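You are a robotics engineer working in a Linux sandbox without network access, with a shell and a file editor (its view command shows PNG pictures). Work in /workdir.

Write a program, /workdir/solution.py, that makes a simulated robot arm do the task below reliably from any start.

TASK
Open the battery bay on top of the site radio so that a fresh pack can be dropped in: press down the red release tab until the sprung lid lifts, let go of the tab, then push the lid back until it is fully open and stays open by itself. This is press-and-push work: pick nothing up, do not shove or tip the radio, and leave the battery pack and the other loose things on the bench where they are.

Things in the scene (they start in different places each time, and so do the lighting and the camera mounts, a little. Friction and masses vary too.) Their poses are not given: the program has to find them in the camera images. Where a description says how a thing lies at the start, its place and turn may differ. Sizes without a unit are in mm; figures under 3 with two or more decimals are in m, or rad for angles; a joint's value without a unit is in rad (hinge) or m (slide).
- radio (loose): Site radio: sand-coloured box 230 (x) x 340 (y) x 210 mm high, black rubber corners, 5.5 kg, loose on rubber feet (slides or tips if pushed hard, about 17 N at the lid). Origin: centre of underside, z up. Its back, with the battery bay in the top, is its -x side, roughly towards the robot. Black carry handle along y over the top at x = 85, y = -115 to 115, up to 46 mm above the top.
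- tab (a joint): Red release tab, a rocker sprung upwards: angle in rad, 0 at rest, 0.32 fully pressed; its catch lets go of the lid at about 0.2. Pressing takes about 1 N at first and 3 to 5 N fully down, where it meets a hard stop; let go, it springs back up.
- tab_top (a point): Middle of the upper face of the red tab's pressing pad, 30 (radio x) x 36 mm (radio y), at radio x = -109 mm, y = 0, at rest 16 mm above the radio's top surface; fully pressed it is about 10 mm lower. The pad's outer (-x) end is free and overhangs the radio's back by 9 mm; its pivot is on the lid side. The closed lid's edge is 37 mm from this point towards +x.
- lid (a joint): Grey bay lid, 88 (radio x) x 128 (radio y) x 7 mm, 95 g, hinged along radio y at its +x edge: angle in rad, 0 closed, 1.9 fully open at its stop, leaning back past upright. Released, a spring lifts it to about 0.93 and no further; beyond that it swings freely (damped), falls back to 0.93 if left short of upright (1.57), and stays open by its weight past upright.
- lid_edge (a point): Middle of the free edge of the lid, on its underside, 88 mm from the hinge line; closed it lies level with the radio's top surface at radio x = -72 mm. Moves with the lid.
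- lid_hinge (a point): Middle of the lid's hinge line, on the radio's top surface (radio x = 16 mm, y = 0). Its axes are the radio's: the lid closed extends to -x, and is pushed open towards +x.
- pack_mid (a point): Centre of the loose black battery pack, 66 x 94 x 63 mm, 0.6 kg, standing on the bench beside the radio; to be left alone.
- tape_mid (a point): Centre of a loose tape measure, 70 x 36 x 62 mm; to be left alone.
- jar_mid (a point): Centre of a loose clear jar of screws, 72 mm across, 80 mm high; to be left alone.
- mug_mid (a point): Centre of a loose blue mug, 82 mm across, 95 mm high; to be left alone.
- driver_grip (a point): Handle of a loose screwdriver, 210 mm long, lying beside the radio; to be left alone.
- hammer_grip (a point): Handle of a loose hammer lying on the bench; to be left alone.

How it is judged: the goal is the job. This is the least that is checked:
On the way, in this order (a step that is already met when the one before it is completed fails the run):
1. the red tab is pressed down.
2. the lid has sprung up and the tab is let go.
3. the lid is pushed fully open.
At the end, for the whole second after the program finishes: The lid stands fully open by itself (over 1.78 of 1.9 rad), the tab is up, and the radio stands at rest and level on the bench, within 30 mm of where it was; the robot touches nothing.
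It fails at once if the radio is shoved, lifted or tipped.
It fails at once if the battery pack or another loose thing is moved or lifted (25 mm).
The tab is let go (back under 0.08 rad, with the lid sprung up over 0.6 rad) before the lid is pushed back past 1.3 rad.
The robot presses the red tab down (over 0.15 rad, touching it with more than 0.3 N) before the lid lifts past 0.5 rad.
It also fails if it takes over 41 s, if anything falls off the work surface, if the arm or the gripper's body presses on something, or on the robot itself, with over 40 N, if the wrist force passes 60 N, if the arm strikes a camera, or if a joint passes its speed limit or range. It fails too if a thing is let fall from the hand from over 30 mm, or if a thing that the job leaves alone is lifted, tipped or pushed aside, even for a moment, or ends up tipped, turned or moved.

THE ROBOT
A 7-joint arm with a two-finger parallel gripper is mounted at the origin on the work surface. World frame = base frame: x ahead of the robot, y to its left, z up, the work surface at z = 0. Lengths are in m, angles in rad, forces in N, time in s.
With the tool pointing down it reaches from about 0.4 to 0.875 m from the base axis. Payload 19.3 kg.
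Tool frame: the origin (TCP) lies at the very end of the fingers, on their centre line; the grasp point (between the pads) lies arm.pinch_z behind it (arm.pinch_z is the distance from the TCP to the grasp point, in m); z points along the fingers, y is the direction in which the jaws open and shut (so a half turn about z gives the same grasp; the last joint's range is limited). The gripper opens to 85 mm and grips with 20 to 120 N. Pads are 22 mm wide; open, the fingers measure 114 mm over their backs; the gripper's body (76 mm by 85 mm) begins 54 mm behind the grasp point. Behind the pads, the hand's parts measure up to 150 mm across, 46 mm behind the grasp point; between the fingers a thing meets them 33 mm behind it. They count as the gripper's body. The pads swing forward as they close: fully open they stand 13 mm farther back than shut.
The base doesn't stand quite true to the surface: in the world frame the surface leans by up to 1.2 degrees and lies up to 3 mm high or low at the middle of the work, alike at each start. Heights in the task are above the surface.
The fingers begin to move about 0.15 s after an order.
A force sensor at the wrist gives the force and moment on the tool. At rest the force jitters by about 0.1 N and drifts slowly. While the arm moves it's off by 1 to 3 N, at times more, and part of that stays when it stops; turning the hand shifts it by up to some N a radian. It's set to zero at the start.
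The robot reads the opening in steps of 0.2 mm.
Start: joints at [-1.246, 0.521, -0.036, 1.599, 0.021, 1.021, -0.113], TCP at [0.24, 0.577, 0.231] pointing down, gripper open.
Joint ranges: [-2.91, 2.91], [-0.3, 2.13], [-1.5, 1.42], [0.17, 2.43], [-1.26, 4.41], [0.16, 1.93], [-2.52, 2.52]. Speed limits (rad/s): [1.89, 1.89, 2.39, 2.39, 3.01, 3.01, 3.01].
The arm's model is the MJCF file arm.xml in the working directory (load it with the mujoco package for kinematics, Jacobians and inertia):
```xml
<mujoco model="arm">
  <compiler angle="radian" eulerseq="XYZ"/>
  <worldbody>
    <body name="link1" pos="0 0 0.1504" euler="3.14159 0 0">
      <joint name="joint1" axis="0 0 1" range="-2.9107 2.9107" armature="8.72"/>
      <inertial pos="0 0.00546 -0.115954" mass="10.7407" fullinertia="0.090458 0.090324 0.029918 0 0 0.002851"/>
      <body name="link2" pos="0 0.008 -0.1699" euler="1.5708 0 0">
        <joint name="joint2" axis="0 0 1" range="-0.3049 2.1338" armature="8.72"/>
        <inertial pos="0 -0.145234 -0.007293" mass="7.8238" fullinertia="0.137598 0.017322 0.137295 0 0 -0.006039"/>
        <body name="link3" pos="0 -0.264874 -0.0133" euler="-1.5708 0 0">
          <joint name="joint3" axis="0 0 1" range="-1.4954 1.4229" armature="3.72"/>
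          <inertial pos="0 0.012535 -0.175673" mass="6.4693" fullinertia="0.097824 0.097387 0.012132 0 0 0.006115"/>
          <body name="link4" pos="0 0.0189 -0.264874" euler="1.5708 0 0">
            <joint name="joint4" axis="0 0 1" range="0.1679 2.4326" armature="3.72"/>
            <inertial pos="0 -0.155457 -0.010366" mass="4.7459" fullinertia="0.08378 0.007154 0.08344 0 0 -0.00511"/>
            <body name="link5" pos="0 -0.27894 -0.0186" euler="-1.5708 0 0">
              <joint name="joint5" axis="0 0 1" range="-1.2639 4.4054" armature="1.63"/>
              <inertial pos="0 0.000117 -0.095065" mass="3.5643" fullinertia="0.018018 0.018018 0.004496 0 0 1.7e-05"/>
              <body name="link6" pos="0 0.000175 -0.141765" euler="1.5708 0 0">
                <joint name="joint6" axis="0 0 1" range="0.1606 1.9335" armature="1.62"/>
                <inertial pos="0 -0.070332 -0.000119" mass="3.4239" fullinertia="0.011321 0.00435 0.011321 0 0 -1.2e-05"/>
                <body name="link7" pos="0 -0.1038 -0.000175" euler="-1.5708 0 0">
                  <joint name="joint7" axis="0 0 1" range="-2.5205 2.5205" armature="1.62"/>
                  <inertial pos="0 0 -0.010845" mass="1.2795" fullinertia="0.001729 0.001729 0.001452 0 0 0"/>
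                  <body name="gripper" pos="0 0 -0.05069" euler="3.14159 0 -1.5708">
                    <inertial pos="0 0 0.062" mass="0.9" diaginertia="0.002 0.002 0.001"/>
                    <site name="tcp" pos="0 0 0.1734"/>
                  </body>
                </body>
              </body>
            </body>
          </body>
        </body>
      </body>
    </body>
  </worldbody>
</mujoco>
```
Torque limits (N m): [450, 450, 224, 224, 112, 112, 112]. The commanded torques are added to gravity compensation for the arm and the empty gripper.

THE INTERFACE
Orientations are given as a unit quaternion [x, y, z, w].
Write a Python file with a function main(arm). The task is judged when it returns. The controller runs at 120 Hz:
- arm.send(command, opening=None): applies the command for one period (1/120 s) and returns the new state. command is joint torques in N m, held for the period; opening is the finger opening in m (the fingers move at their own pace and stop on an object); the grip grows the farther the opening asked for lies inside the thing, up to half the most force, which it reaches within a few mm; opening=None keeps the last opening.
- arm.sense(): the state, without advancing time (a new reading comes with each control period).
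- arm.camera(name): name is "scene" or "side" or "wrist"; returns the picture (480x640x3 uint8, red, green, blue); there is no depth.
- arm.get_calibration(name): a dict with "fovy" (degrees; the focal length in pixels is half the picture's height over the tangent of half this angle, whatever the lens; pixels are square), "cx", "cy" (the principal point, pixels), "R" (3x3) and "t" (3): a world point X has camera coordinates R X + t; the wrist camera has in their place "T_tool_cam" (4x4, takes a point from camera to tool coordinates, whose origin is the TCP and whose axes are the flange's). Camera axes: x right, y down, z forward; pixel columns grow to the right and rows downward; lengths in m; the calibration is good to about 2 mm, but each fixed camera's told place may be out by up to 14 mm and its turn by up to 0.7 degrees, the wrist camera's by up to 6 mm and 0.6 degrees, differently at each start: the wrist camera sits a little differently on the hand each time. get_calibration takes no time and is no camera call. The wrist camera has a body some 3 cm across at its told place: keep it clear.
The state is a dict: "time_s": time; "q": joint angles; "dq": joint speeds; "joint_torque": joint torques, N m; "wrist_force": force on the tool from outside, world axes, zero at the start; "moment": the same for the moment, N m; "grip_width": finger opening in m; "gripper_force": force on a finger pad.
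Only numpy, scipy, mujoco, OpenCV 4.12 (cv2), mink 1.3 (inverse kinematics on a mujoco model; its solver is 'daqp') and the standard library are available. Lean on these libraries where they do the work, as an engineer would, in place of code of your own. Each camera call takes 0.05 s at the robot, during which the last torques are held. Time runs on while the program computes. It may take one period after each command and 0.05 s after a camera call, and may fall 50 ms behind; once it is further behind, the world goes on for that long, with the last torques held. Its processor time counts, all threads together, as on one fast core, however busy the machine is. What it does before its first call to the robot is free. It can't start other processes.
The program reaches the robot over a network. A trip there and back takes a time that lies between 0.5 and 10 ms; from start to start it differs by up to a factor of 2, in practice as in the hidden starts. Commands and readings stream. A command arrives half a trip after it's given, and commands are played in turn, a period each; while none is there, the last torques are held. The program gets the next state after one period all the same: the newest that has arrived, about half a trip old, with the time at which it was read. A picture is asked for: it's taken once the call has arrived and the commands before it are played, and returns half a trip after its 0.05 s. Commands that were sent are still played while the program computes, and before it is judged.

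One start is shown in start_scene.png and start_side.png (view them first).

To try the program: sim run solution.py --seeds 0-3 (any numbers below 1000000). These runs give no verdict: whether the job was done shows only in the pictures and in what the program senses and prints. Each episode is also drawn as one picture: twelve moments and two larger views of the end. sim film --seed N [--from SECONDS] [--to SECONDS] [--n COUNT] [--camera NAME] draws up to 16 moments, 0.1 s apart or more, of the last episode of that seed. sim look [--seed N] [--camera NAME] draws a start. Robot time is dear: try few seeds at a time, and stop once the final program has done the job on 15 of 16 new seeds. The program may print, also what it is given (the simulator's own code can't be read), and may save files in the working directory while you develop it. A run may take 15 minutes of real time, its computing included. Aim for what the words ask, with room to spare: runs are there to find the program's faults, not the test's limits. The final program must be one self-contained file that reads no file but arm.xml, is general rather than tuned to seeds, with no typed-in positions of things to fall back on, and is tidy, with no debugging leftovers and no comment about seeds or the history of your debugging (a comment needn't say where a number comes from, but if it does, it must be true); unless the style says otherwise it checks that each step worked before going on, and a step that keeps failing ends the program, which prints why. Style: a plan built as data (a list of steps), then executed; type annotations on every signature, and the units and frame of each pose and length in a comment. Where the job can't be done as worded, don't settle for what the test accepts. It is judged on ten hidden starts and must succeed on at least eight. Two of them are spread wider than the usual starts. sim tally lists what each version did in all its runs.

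View /workdir/start_scene.png

View /workdir/start_side.png

```bash
cd /workdir; ls -la; sim --help; sim run --help; sim look --help; sim film --help; nproc; python -V
```

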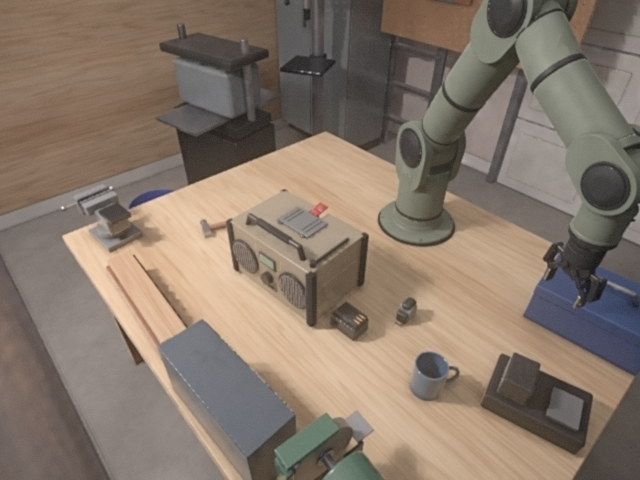

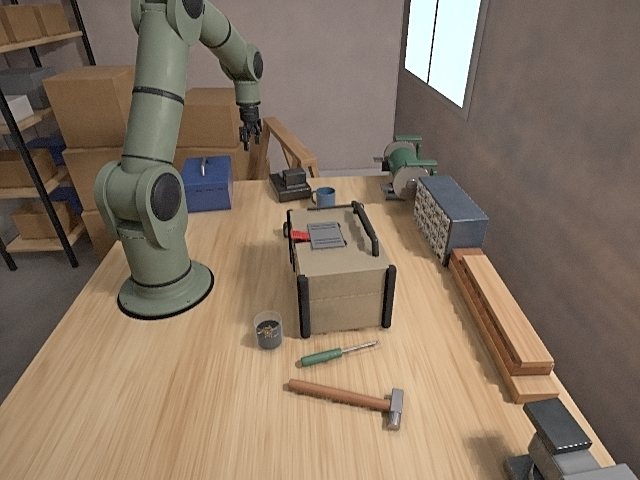

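```text
total 856
drwxr-xr-x  3 agent agent   4096 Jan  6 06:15 .
drwxr-xr-x 23 root  root    4096 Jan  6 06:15 ..
-rw-r--r--  1 agent agent   2428 Jan  1  1970 arm.xml
drwxr-xr-x  2 agent agent   4096 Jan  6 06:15 pics
-rw-r--r--  1 agent agent 404352 Jan  1  1970 start_scene.png
-rw-r--r--  1 agent agent 451778 Jan  1  1970 start_side.png
usage: sim [-h] {run,look,film,tally} ...

positional arguments:
  {run,look,film,tally}

options:
  -h, --help            show this help message and exit
usage: sim run [-h] [--seeds SEEDS] [--film] program

positional arguments:
  program

options:
  -h, --help     show this help message and exit
  --seeds SEEDS
  --film
usage: sim look [-h] [--seed SEED] [--camera CAMERA]

options:
  -h, --help       show this help message and exit
  --seed SEED
  --camera CAMERA
usage: sim film [-h] [--seed SEED] [--from START] [--to STOP] [--n N]
                [--camera CAMERA]

options:
  -h, --help       show this help message and exit
  --seed SEED
  --from START
  --to STOP
  --n N
  --camera CAMERA
4
Python 3.13.15
```

```bash
cd /workdir; for s in 1 2 3 4 5 6; do sim look --seed $s; done; sim look --seed 1 --camera wrist; ls pics; sim tally
```

```text
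picture: /workdir/pics/look_1.png
picture: /workdir/pics/look_2.png
picture: /workdir/pics/look_3.png
picture: /workdir/pics/look_4.png
picture: /workdir/pics/look_5.png
picture: /workdir/pics/look_6.png
picture: /workdir/pics/look_7.png
look_1.png
look_2.png
look_3.png
look_4.png
look_5.png
look_6.png
look_7.png
no runs yet
```

```bash
cd /workdir; python -c "
import cv2,numpy as np
I=[cv2.imread(f'pics/look_{i}.png') for i in range(1,8)]
print([i.shape for i in I])
"
```

View /workdir/pics/look_1.png

View /workdir/pics/look_7.png

```text
[(480, 640, 3), (480, 640, 3), (480, 640, 3), (480, 640, 3), (480, 640, 3), (480, 640, 3), (480, 640, 3)]
```

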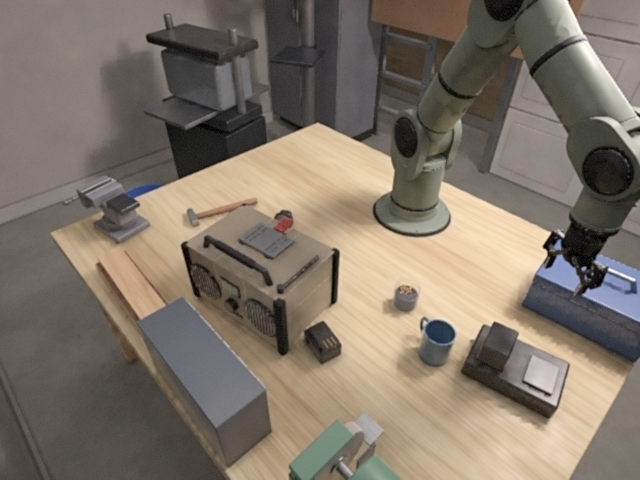

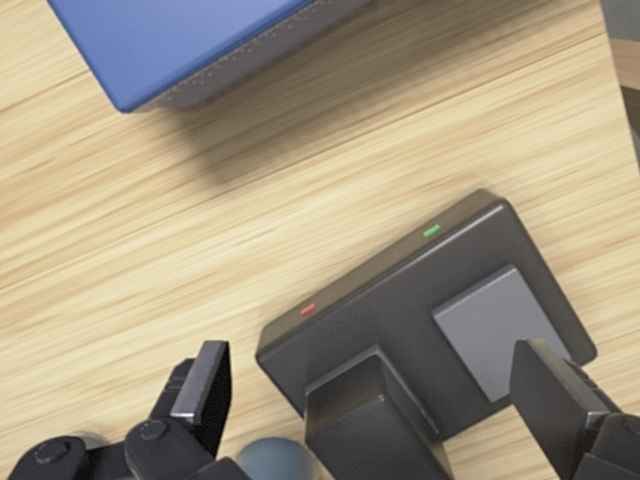

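```bash
cd /workdir; for s in 1 2 3 4 5 6; do sim look --seed $s --camera side; done; python -c "
import cv2,numpy as np
I=[cv2.imread(f'pics/look_{i}.png') for i in [1,2,3,4,5,6,8,9,10,11,12,13]]
cv2.imwrite('m1.png',np.vstack([np.hstack(I[0:3]),np.hstack(I[3:6])]))
cv2.imwrite('m2.png',np.vstack([np.hstack(I[6:9]),np.hstack(I[9:12])]))
"
```

View /workdir/m1.png

View /workdir/m2.png

```text
picture: /workdir/pics/look_8.png
picture: /workdir/pics/look_9.png
picture: /workdir/pics/look_10.png
picture: /workdir/pics/look_11.png
picture: /workdir/pics/look_12.png
picture: /workdir/pics/look_13.png
```

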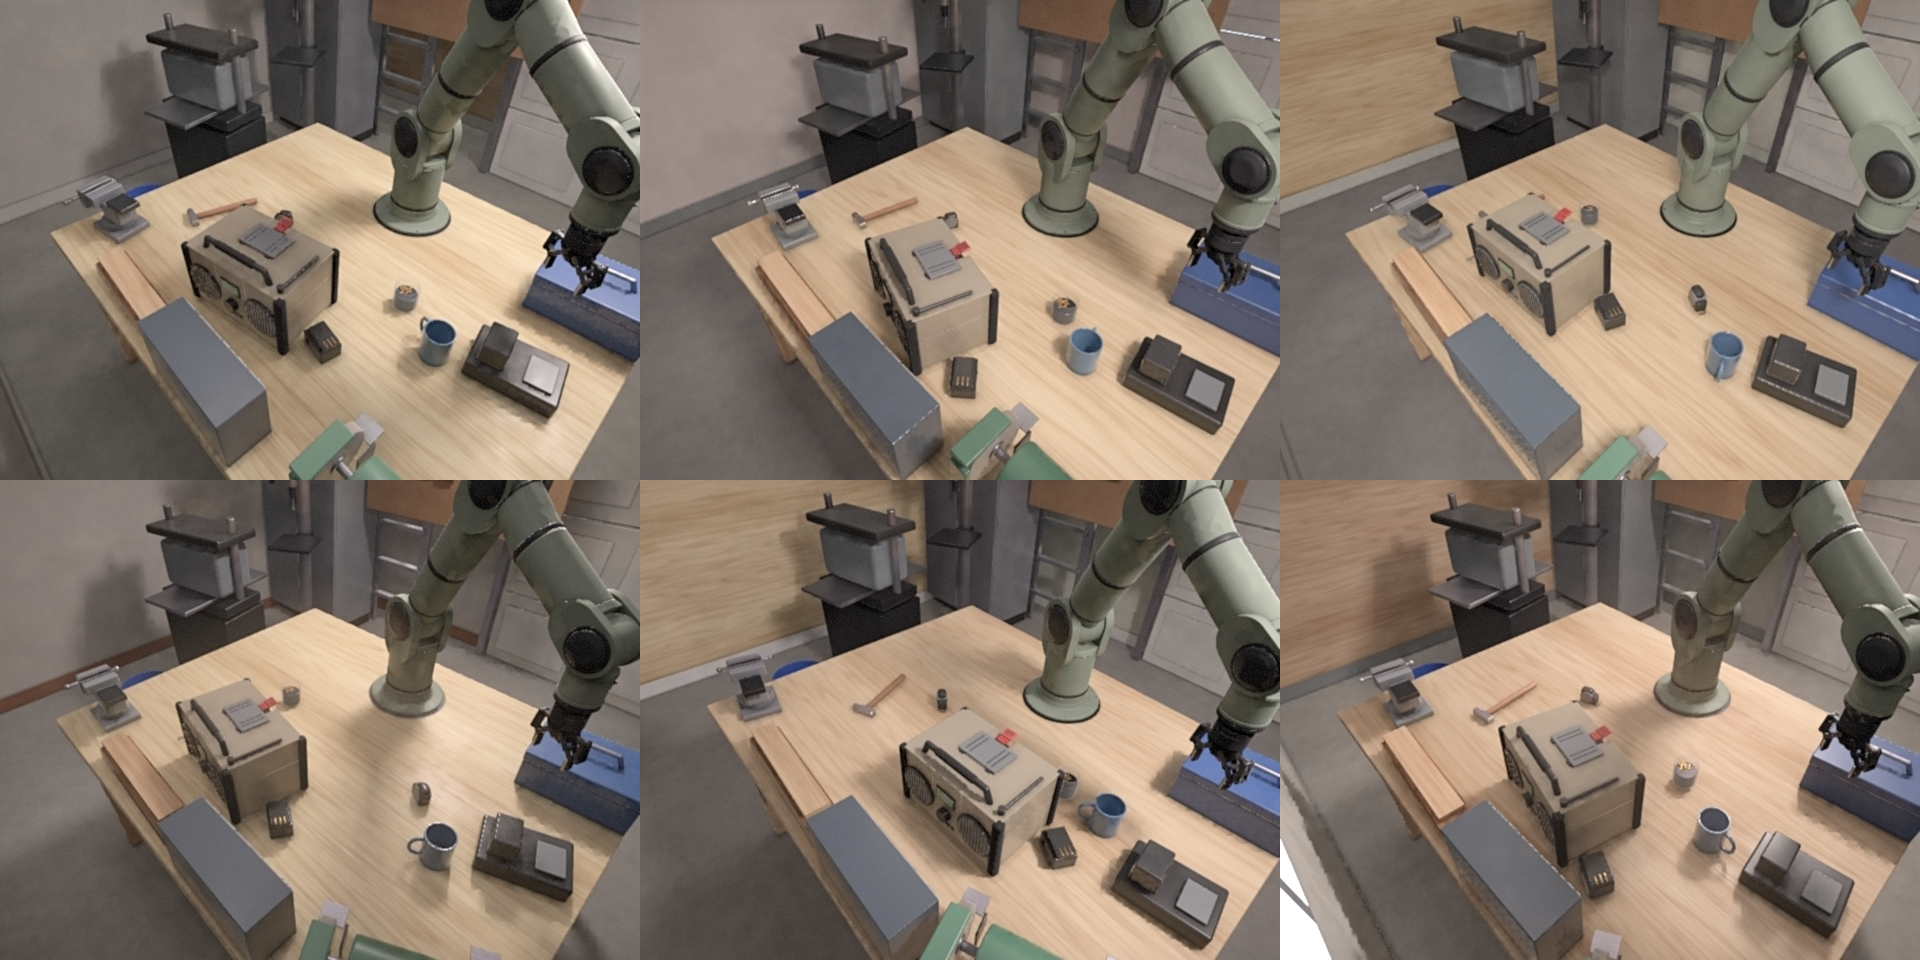

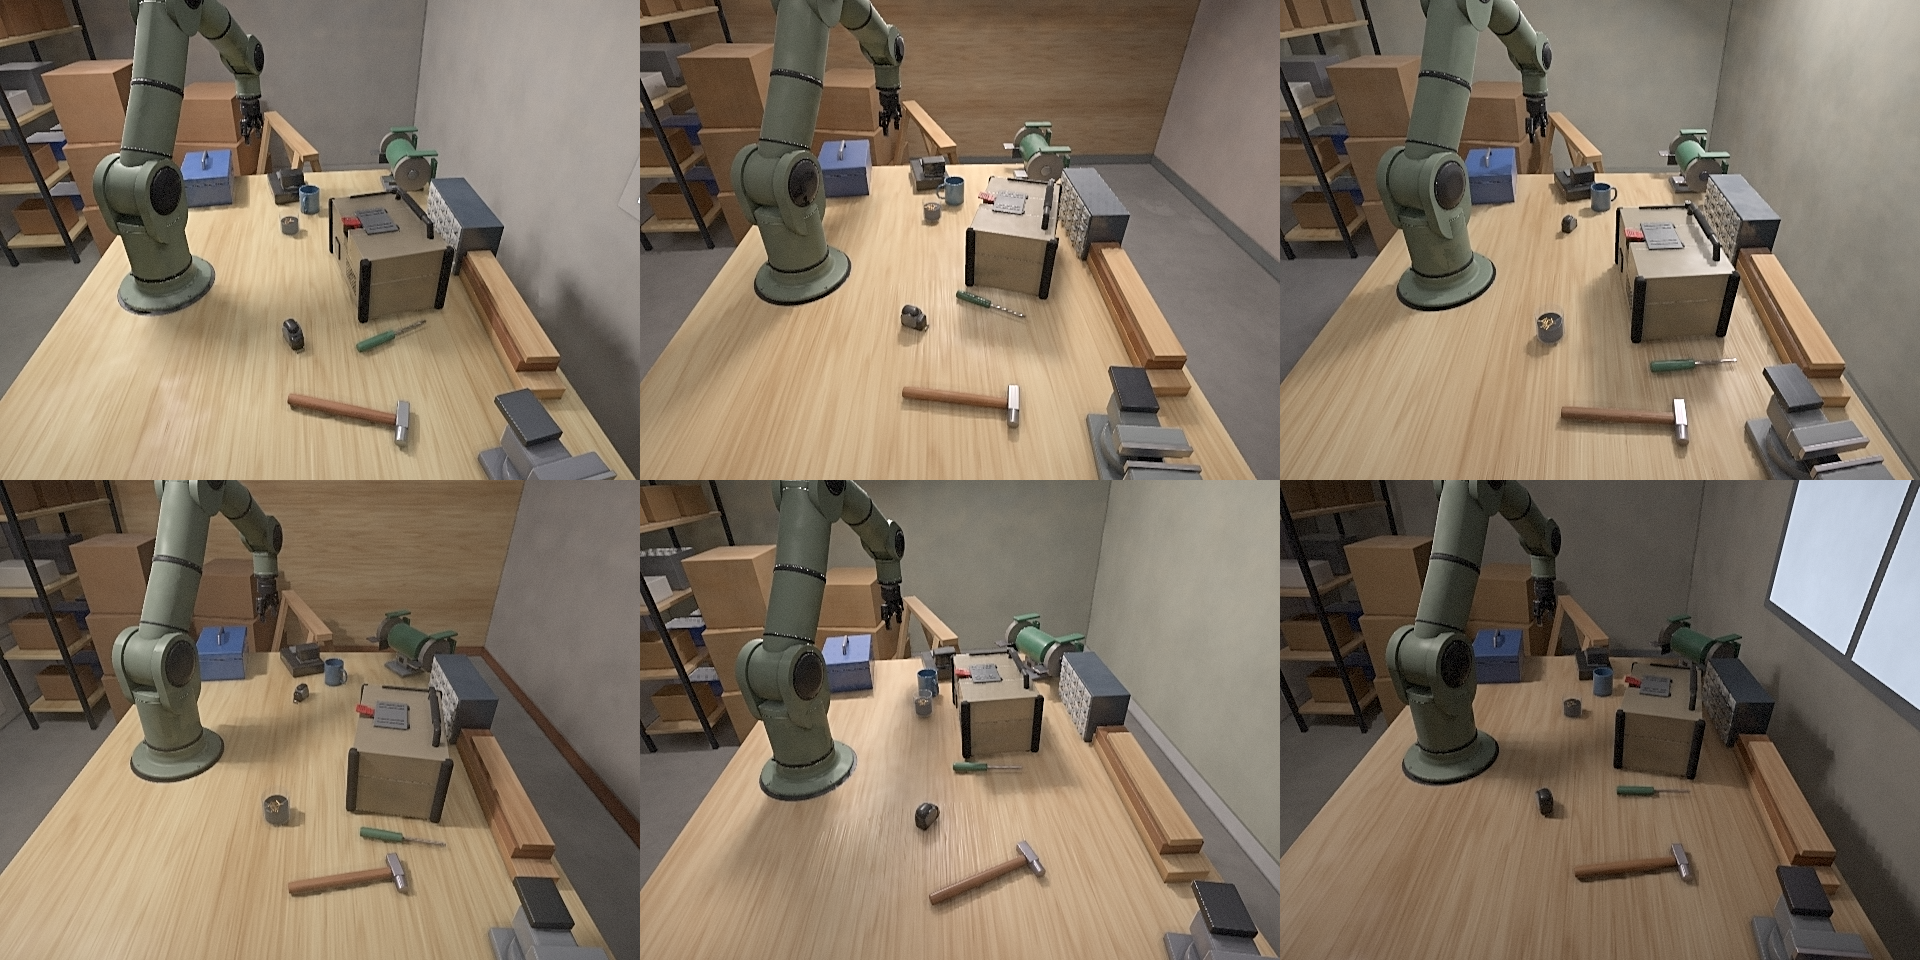

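```bash
cd /workdir; mkdir -p dev; cat > dev/p0.py <<'E'
import numpy as np, pickle, time
def main(arm):
    d={}
    for n in ("scene","side","wrist"):
        c=arm.get_calibration(n); print(n,c); d[n]=(c,arm.camera(n))
    print(arm.sense(), arm.pinch_z, [a for a in dir(arm) if a[0]!='_'])
    pickle.dump(d,open('dev/p0.pkl','wb'))
E
sim run dev/p0.py --seeds 1; ls dev pics
```

```text
seed 1: ran (1.46 s)
  peaks (forces smoothed over 0.04 s; joint_speed as a share of its limit): {'wrist_N': 0.2, 'joint_speed': 0.0}
  printed:
    scene {'fovy': 58.82461652378438, 'cx': 318.4843190584862, 'cy': 240.58389246946592, 'R': array([[-0.72796305,  0.68561269, -0.00224474],
           [ 0.460005  ,  0.48598658, -0.74310998],
           [-0.50839472, -0.5419892 , -0.66916554]]), 't': array([ 0.3528475 , -0.12621974,  1.59027012])}
    side {'fovy': 63.56147486305693, 'cx': 322.53964010242953, 'cy': 236.04326824517815, 'R': array([[ 0.99803693, -0.06221762, -0.00715939],
           [-0.03976027, -0.541139  , -0.83999268],
           [ 0.04838812,  0.83862837, -0.5425505 ]]), 't': array([-0.49113173,  0.13169491,  1.21222586])}
    wrist {'fovy': 53.130496930119335, 'cx': 319.00641196030205, 'cy': 243.34806107119732, 'T_tool_cam': array([[-6.10683583e-04, -9.52736639e-01, -3.03796846e-01,
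             7.72070507e-02],
           [ 9.99999752e-01, -4.75157668e-04, -5.20029465e-04,
            -1.95344934e-02],
           [ 3.51099724e-04, -3.03797088e-01,  9.52736693e-01,
            -1.41486697e-01],
           [ 0.00000000e+00,  0.00000000e+00,  0.00000000e+00,
             1.00000000e+00]])}
    {'time_s': 0.1583, 'q': array([-1.24619335,  0.52203126, -0.03631891,  1.59996288,  0.02120196,
            1.02108799, -0.11279209]), 'dq': array([ 0.00017855,  0.00055048,  0.00092604, -0.0023816 , -0.00178122,
           -0.0003695 , -0.00145839]), 'joint_torque': array([-1.39711154e+00, -9.35438679e+01,  1.25576284e+00, -3.66501826e+01,
           -6.41056776e-02,  7.45967733e-02,  5.05702113e-03]), 'wrist_force': array([-0.01192287,  0.15078084,  0.01699358]), 'moment': array([ 0.00090574, -0.00200792,  0.00202896]), 'gripper_force': 0.0, 'grip_width': 0.08547} 0.0187 ['Unreachable', 'camera', 'get_calibration', 'pinch_z', 'send', 'sense']
1 run
dev:
p0.pkl
p0.py

pics:
look_1.png
look_10.png
look_11.png
look_12.png
look_13.png
look_2.png
look_3.png
look_4.png
look_5.png
look_6.png
look_7.png
look_8.png
look_9.png
```

```bash
cd /workdir; cat > dev/k.py <<'E'
import mujoco,numpy as np
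np.set_printoptions(precision=3,suppress=True)
m=mujoco.MjModel.from_xml_path('arm.xml');d=mujoco.MjData(m)
for q in ([-1.246, 0.521, -0.036, 1.599, 0.021, 1.021, -0.113],[0,0.2,0,1.7,0,1.24,0],[0,0.2,0,1.7,0,1.24,1.57]):
    d.qpos[:]=q; mujoco.mj_forward(m,d); print(d.site_xpos[0],'\n',d.site_xmat[0].reshape(3,3))
    M=np.zeros((7,7)); mujoco.mj_fullM(m,d,M) if False else None
print(mujoco.__version__); print(mujoco.mj_fullM.__doc__)
import pickle
D=pickle.load(open('dev/p0.pkl','rb'))
for n in ('scene','side'):
    c=D[n][0]; print(-c['R'].T@c['t'])
E
python dev/k.py
```

```text
[0.241 0.577 0.232] 
 [[-0.923  0.385  0.   ]
 [ 0.385  0.923  0.001]
 [ 0.     0.001 -1.   ]]
[ 0.504 -0.059  0.376] 
 [[ 0.     1.     0.002]
 [ 1.    -0.     0.   ]
 [ 0.     0.002 -1.   ]]
[ 0.504 -0.059  0.376] 
 [[-1.     0.001  0.002]
 [ 0.001  1.     0.   ]
 [-0.002  0.    -1.   ]]
3.10.0
mj_fullM(m: mujoco._structs.MjModel, d: mujoco._structs.MjData, dst: typing.Annotated[numpy.typing.NDArray[numpy.float64], "[m, n]", "flags.writeable", "flags.c_contiguous"]) -> None

Convert sparse inertia matrix into full (i.e. dense) matrix.

[1.123 0.681 0.971]
[ 0.437 -0.976  0.765]
```

```bash
cd /workdir; cat > dev/p1.py <<'E'
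import numpy as np, pickle, cv2, mujoco, mink, time
from scipy.spatial.transform import Rotation
np.set_printoptions(precision=4,suppress=True)
DT=1/120
def down(yaw):
    c,s=np.cos(yaw),np.sin(yaw)
    return np.array([[-c,-s,0],[-s,c,0],[0,0,-1.]])
class Rb:
    def __init__(s,arm):
        s.arm=arm; s.m=mujoco.MjModel.from_xml_path('arm.xml'); s.d=mujoco.MjData(s.m)
        s.cfg=mink.Configuration(s.m)
        s.task=mink.FrameTask('tcp','site',1.,.5); s.post=mink.PostureTask(s.m,cost=np.array([0,0,1,0,1,0,0])*3e-3+1e-4)
        s.post.set_target(np.zeros(7)); s.lim=[mink.ConfigurationLimit(s.m,min_distance_from_limits=.06)]
        s.st=arm.sense(); s.q=s.st['q'].copy(); s.v=np.zeros(7); s.I=np.zeros(7); s.log=[]; s.M=np.zeros((7,7))
    def fk(s,q):
        s.d.qpos[:]=q; mujoco.mj_kinematics(s.m,s.d); T=np.eye(4); T[:3,:3]=s.d.site_xmat[0].reshape(3,3); T[:3,3]=s.d.site_xpos[0]; return T
    def ik(s,p,R,n):
        s.cfg.update(s.q); s.task.set_target(mink.SE3.from_rotation_and_translation(mink.SO3.from_matrix(R),p))
        for _ in range(n):
            s.cfg.integrate_inplace(mink.solve_ik(s.cfg,[s.task,s.post],1.,'daqp',damping=1e-4,limits=s.lim),1.)
        return s.cfg.q.copy()
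    def step(s,q):
        v=(q-s.q)/DT; a=(v-s.v)/DT; s.q=q; s.v=v
        s.d.qpos[:]=s.st['q']; s.d.qvel[:]=0; mujoco.mj_forward(s.m,s.d); mujoco.mj_fullM(s.m,s.d,s.M)
        e=q-v*1.5*DT-s.st['q']; w=25
        s.I+=s.M@(w*w*e)*DT*4
        tau=s.M@(a+w*w*e+1.6*w*(v-s.st['dq']))+s.I
        s.st=s.arm.send(tau,0.)
        s.log.append(np.r_[s.st['time_s'],q,s.st['q'],s.st['dq'],tau,s.st['wrist_force'],s.fk(q)[:3,3],s.fk(s.st['q'])[:3,3]])
    def mj(s,p,R,T):
        q0=s.q.copy(); q1=s.ik(p,R,30); n=int(T/DT)
        for i in range(1,n+1):
            u=i/n; s.step(q0+(q1-q0)*u**3*(10-15*u+6*u*u))
    def ml(s,p,R,T):
        p0=s.fk(s.q)[:3,3]; n=int(T/DT)
        for i in range(1,n+1):
            u=i/n; s.step(s.ik(p0+(p-p0)*u**3*(10-15*u+6*u*u),R,1))
    def hold(s,T):
        for i in range(int(T/DT)): s.step(s.q)
def red(img):
    f=cv2.GaussianBlur(img,(3,3),0).astype(np.float32)
    return ((f[...,0]>1.6*f[...,1])&(f[...,0]>1.5*f[...,2])&(f[...,0]>50)&(f[...,1]-f[...,2]<.22*(f[...,0]-f[...,2]))).astype(np.uint8)
def main(arm):
    r=Rb(arm); D={}; P={}
    for n in ('scene','side'):
        c=arm.get_calibration(n); img=arm.camera(n); D[n]=(c,img)
        k,l,st,ce=cv2.connectedComponentsWithStats(red(img)); f=240/np.tan(np.radians(c['fovy'])/2); o=-c['R'].T@c['t']; P[n]=[]
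        for i in range(1,k):
            if st[i,4]<15: continue
            d=c['R'].T@np.array([(ce[i,0]-c['cx'])/f,(ce[i,1]-c['cy'])/f,1]); P[n].append(o+d*(.226-o[2])/d[2])
        print(n,P[n])
    e,p=min(((np.linalg.norm(a-b),(a+b)/2) for a in P['scene'] for b in P['side']),key=lambda x:x[0]); print(e,p)
    r.q=r.st['q'].copy()
    r.ml(r.fk(r.q)[:3,3]+[0,0,.15],r.fk(r.q)[:3,:3],1.)
    D['w']=[]; D['cal']=arm.get_calibration('wrist')
    for off,yaw,T in (([0,0,.15],0,2.5),([0,0,.08],0,1),([-.02,0,.04],0,1),([0.0,0,.1],-1.5,1.8)):
        r.mj(p+off,down(yaw),T); r.hold(.3); T0=r.fk(r.st['q']); img=arm.camera('wrist'); D['w'].append((T0,img)); print(r.q,T0[:3,3]-p-off,r.st['wrist_force'],r.st['grip_width'])
    D['log']=np.array(r.log)
    pickle.dump(D,open(f'dev/s_{p[0]:.3f}_{p[1]:.3f}.pkl','wb'))
E
sim run dev/p1.py --seeds 1-2; ls dev
```

```text
seed 1: ran (10.18 s, 0.07 s of it while the program computed)
  peaks (forces smoothed over 0.04 s; joint_speed as a share of its limit): {'wrist_N': 2.51, 'joint_speed': 0.51}
  printed:
    scene [array([ 0.5825, -0.0357,  0.226 ])]
    side [array([ 0.5676, -0.0804,  0.226 ])]
    0.04716181986629779 [ 0.575 -0.058  0.226]
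    [-0.0171  0.3287  0.0208  1.5266 -0.007   1.2864  1.5753] [-0.     -0.0001  0.    ] [ 0.928   1.3514 -0.1719] 0.0
    [-0.0035  0.3756  0.0021  1.6354 -0.0009  1.1306  1.5697] [ 0. -0. -0.] [0.7507 1.2784 0.0346] 0.0
    [-0.0013  0.3781 -0.0009  1.7394  0.0004  1.0241  1.5685] [ 0.  0. -0.] [ 0.7115  1.0437 -0.0099] 0.0
    [-0.043   0.3604  0.0562  1.6085 -0.0215  1.1733  0.0887] [0.     0.     0.0001] [-3.2241  0.1846  0.1137] 0.0
seed 2: stopped at 0.10 s: the program stopped with an error, or used up its computing time (0.1 s)
  peaks (forces smoothed over 0.04 s; joint_speed as a share of its limit): {'wrist_N': 0.02, 'joint_speed': 0.0}
  printed:
    Traceback (most recent call last):
      File "/workdir/dev/p1.py", line 52, in main
        e,p=min(((np.linalg.norm(a-b),(a+b)/2) for a in P['scene'] for b in P['side']),key=lambda x:x[0]); print(e,p)
            ~~~^^^^^^^^^^^^^^^^^^^^^^^^^^^^^^^^^^^^^^^^^^^^^^^^^^^^^^^^^^^^^^^^^^^^^^^^^^^^^^^^^^^^^^^^^^
    ValueError: min() iterable argument is empty
    scene [array([0.5844, 0.0936, 0.226 ])]
    side []
seed 1 drawn, picture: /workdir/pics/film_3_1.png
2 run
k.py
p0.pkl
p0.py
p1.py
s_0.575_-0.058.pkl
```

```bash
cd /workdir; python -c "
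import cv2,numpy as np,pickle
D=pickle.load(open('dev/s_0.575_-0.058.pkl','rb'))
I=[w[1][...,::-1] for w in D['w']]
cv2.imwrite('m1.png',np.vstack([np.hstack(I[0:2]),np.hstack(I[2:4])]))
L=D['log']; print(np.abs(L[:,-3:]-L[:,-6:-3]).max(0))
print(D['cal'])
np.set_printoptions(precision=2,suppress=True,linewidth=200)
print(np.c_[L[:,0],L[:,22:32]][::25])
# crops of tab in the look pictures
import itertools
pts={1:(284,224),2:(320,250),3:(283,215),4:(267,225),5:(366,258),6:(320,254),8:(353,222),9:(347,197),10:(355,235),11:(366,230),12:(324,195),13:(353,202)}
C=[cv2.resize(cv2.imread(f'pics/look_{k}.png')[y-35:y+35,x-35:x+35],None,fx=4,fy=4,interpolation=0) for k,(x,y) in pts.items()]
cv2.imwrite('m2.png',np.vstack([np.hstack(C[:6]),np.hstack(C[6:])]))
for k,(x,y) in pts.items(): print(k,cv2.imread(f'pics/look_{k}.png')[y-1:y+2,x-1:x+2].mean((0,1))[::-1])
"
```

View /workdir/m1.png

View /workdir/m2.png

```text
[0.00148203 0.00240125 0.00148208]
{'fovy': 53.130496930119335, 'cx': 319.00641196030205, 'cy': 243.34806107119732, 'T_tool_cam': array([[-6.10683583e-04, -9.52736639e-01, -3.03796846e-01,
         7.72070560e-02],
       [ 9.99999752e-01, -4.75157668e-04, -5.20029465e-04,
        -1.95346649e-02],
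       [ 3.51099724e-04, -3.03797088e-01,  9.52736693e-01,
        -1.41486539e-01],
       [ 0.00000000e+00,  0.00000000e+00,  0.00000000e+00,
         1.00000000e+00]])}
[[   0.18 -255.32   -1.5   145.65    5.07  -38.14   -3.68   31.95   -4.62    2.05    0.05]
 [   0.39    1.6   -13.03   -0.97   -6.53    0.29    2.91   -0.23   -0.66   -0.11   -0.83]
 [   0.6     1.4    -2.71   -0.92   -3.49    0.24    1.64   -0.09    0.13    0.9    -1.01]
 [   0.81    0.71   10.08   -0.32    4.36    0.08   -1.47   -0.06    0.21   -0.18    1.44]
 [   1.02   -0.06   10.06   -0.71    8.52    0.     -2.66    0.01    0.04   -0.41    2.33]
 [   1.23    3.52   -0.26    0.95    0.89   -0.01   -0.09    0.2    -0.26    0.44    0.07]
 [   1.43   10.53   -0.38    1.9     0.03    0.23   -0.06    1.84    0.67    1.76   -1.3 ]
 [   1.64   15.75   -1.51    3.4     0.76    0.35    0.06    2.61   -2.64    3.35   -0.72]
 [   1.85   15.34   -4.13    2.73    0.65    0.38    0.16    2.51    0.14    2.48    3.88]
 [   2.06   12.29   -2.44    2.45    1.39    0.28   -0.      1.97   -2.1     2.49    0.3 ]
 [   2.27    6.1    -2.56    0.67    1.36   -0.02    0.41    0.97    3.28    1.67    1.65]
 [   2.48   -1.1    -2.7    -1.17    0.86   -0.12    0.27   -0.03    1.72    0.74   -0.97]
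 [   2.68   -5.9    -2.06   -1.8     0.48   -0.1     0.42   -0.86    1.81   -1.53    1.83]
 [   2.89  -10.84   -1.16   -2.15   -0.36   -0.16    0.02   -1.85    0.58    0.99    0.45]
 [   3.1   -13.71   -0.17   -3.24   -0.32   -0.51    0.16   -2.39    1.15   -1.02   -0.71]
 [   3.31  -14.2     1.35   -3.14   -1.07   -0.27    0.06   -2.03    0.21    0.53   -0.51]
 [   3.52   -9.62    2.12   -1.98   -0.13   -0.27   -0.01   -1.4    -0.23    0.36   -0.05]
 [   3.73    0.35    1.      0.13   -0.44   -0.08    0.03   -0.07    1.08    1.17   -0.18]
 [   3.93    0.62   -0.37    0.44   -0.04   -0.04    0.08    0.1     0.74    1.28   -0.18]
 [   4.2     1.29    6.22    0.29    3.69    0.09   -1.43    0.03    0.52    0.59    0.73]
 [   4.41    0.83    2.84    0.29    2.35    0.03   -1.03    0.07    0.38    1.3     2.06]
 [   4.62   -0.46   -2.43    0.18   -1.47    0.02    0.41    0.07    1.37    1.      0.05]
 [   4.83   -0.03   -5.6     0.17   -4.     -0.05    1.41   -0.04    1.01    1.46   -1.24]
 [   5.03   -1.1     0.84   -0.62   -0.45   -0.28    0.2    -0.13    0.85    0.67    0.06]
 [   5.24   -0.08   -1.48   -0.09   -0.39   -0.02    0.05   -0.03    0.74    1.17    0.05]
 [   5.5    -0.56    0.53   -0.15    2.73   -0.2    -0.71    0.09    1.04    0.61    0.68]
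 [   5.71   -0.83    2.17   -0.43    2.92   -0.01   -0.88   -0.01    0.62    0.74   -0.68]
 [   5.92   -0.5     0.89   -0.22   -0.01    0.      0.11    0.15    0.03    1.73   -0.56]
 [   6.12    0.39   -0.56    0.07   -2.76    0.06    0.85    0.1     0.62    1.54   -0.6 ]
 [   6.33    0.5    -0.89    0.56   -1.54   -0.1     0.52    0.06    0.35    1.28   -0.52]
 [   6.54    0.03   -0.64    0.48   -0.26    0.01    0.13   -0.01    0.57    1.11   -0.12]
 [   6.8    -0.77   -0.4    -0.02   -0.68   -0.12    0.16   -1.51    0.61    1.28   -0.46]
 [   7.01   -0.5    -0.66   -0.02   -1.11   -0.18    0.41   -4.      0.28    0.78   -0.4 ]
 [   7.22   -1.27   -2.43    0.13   -1.64   -0.08    0.28   -4.07    0.59    0.79   -1.13]
 [   7.42   -0.75   -0.3     0.02   -0.93   -0.02    0.29   -2.9    -0.09   -0.09    0.05]
 [   7.63    0.38   -1.94    0.17   -0.38   -0.01    0.11   -0.36   -1.78   -0.75   -0.16]
 [   7.84    0.91    0.35   -0.02    0.51    0.18   -0.19    2.03   -2.75    1.15    1.24]
 [   8.05    0.35    1.16   -0.38    0.9    -0.1    -0.36    3.7    -3.44    1.1    -0.83]
 [   8.26    2.17    1.47   -0.04    1.54    0.2    -0.32    3.98   -3.15   -0.36    0.12]
 [   8.47    0.52    0.12   -0.31    0.6    -0.01   -0.07    1.69   -2.93    0.06   -0.28]
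 [   8.68   -0.16    1.04   -0.34    0.49    0.07    0.05    0.02   -3.01   -0.31   -0.02]]
1 [138.67  66.44  64.78]
2 [166.    80.89  77.22]
3 [190.22  85.33  81.22]
4 [168.89  90.67  83.22]
5 [190.33  84.78  83.  ]
6 [166.78  86.22  80.89]
8 [154.11  67.44  64.89]
9 [204.22 148.44 143.33]
10 [216.11 139.33 136.33]
11 [156.22  69.33  63.78]
12 [85.78 36.11 33.  ]
13 [92.56 39.44 36.67]
```

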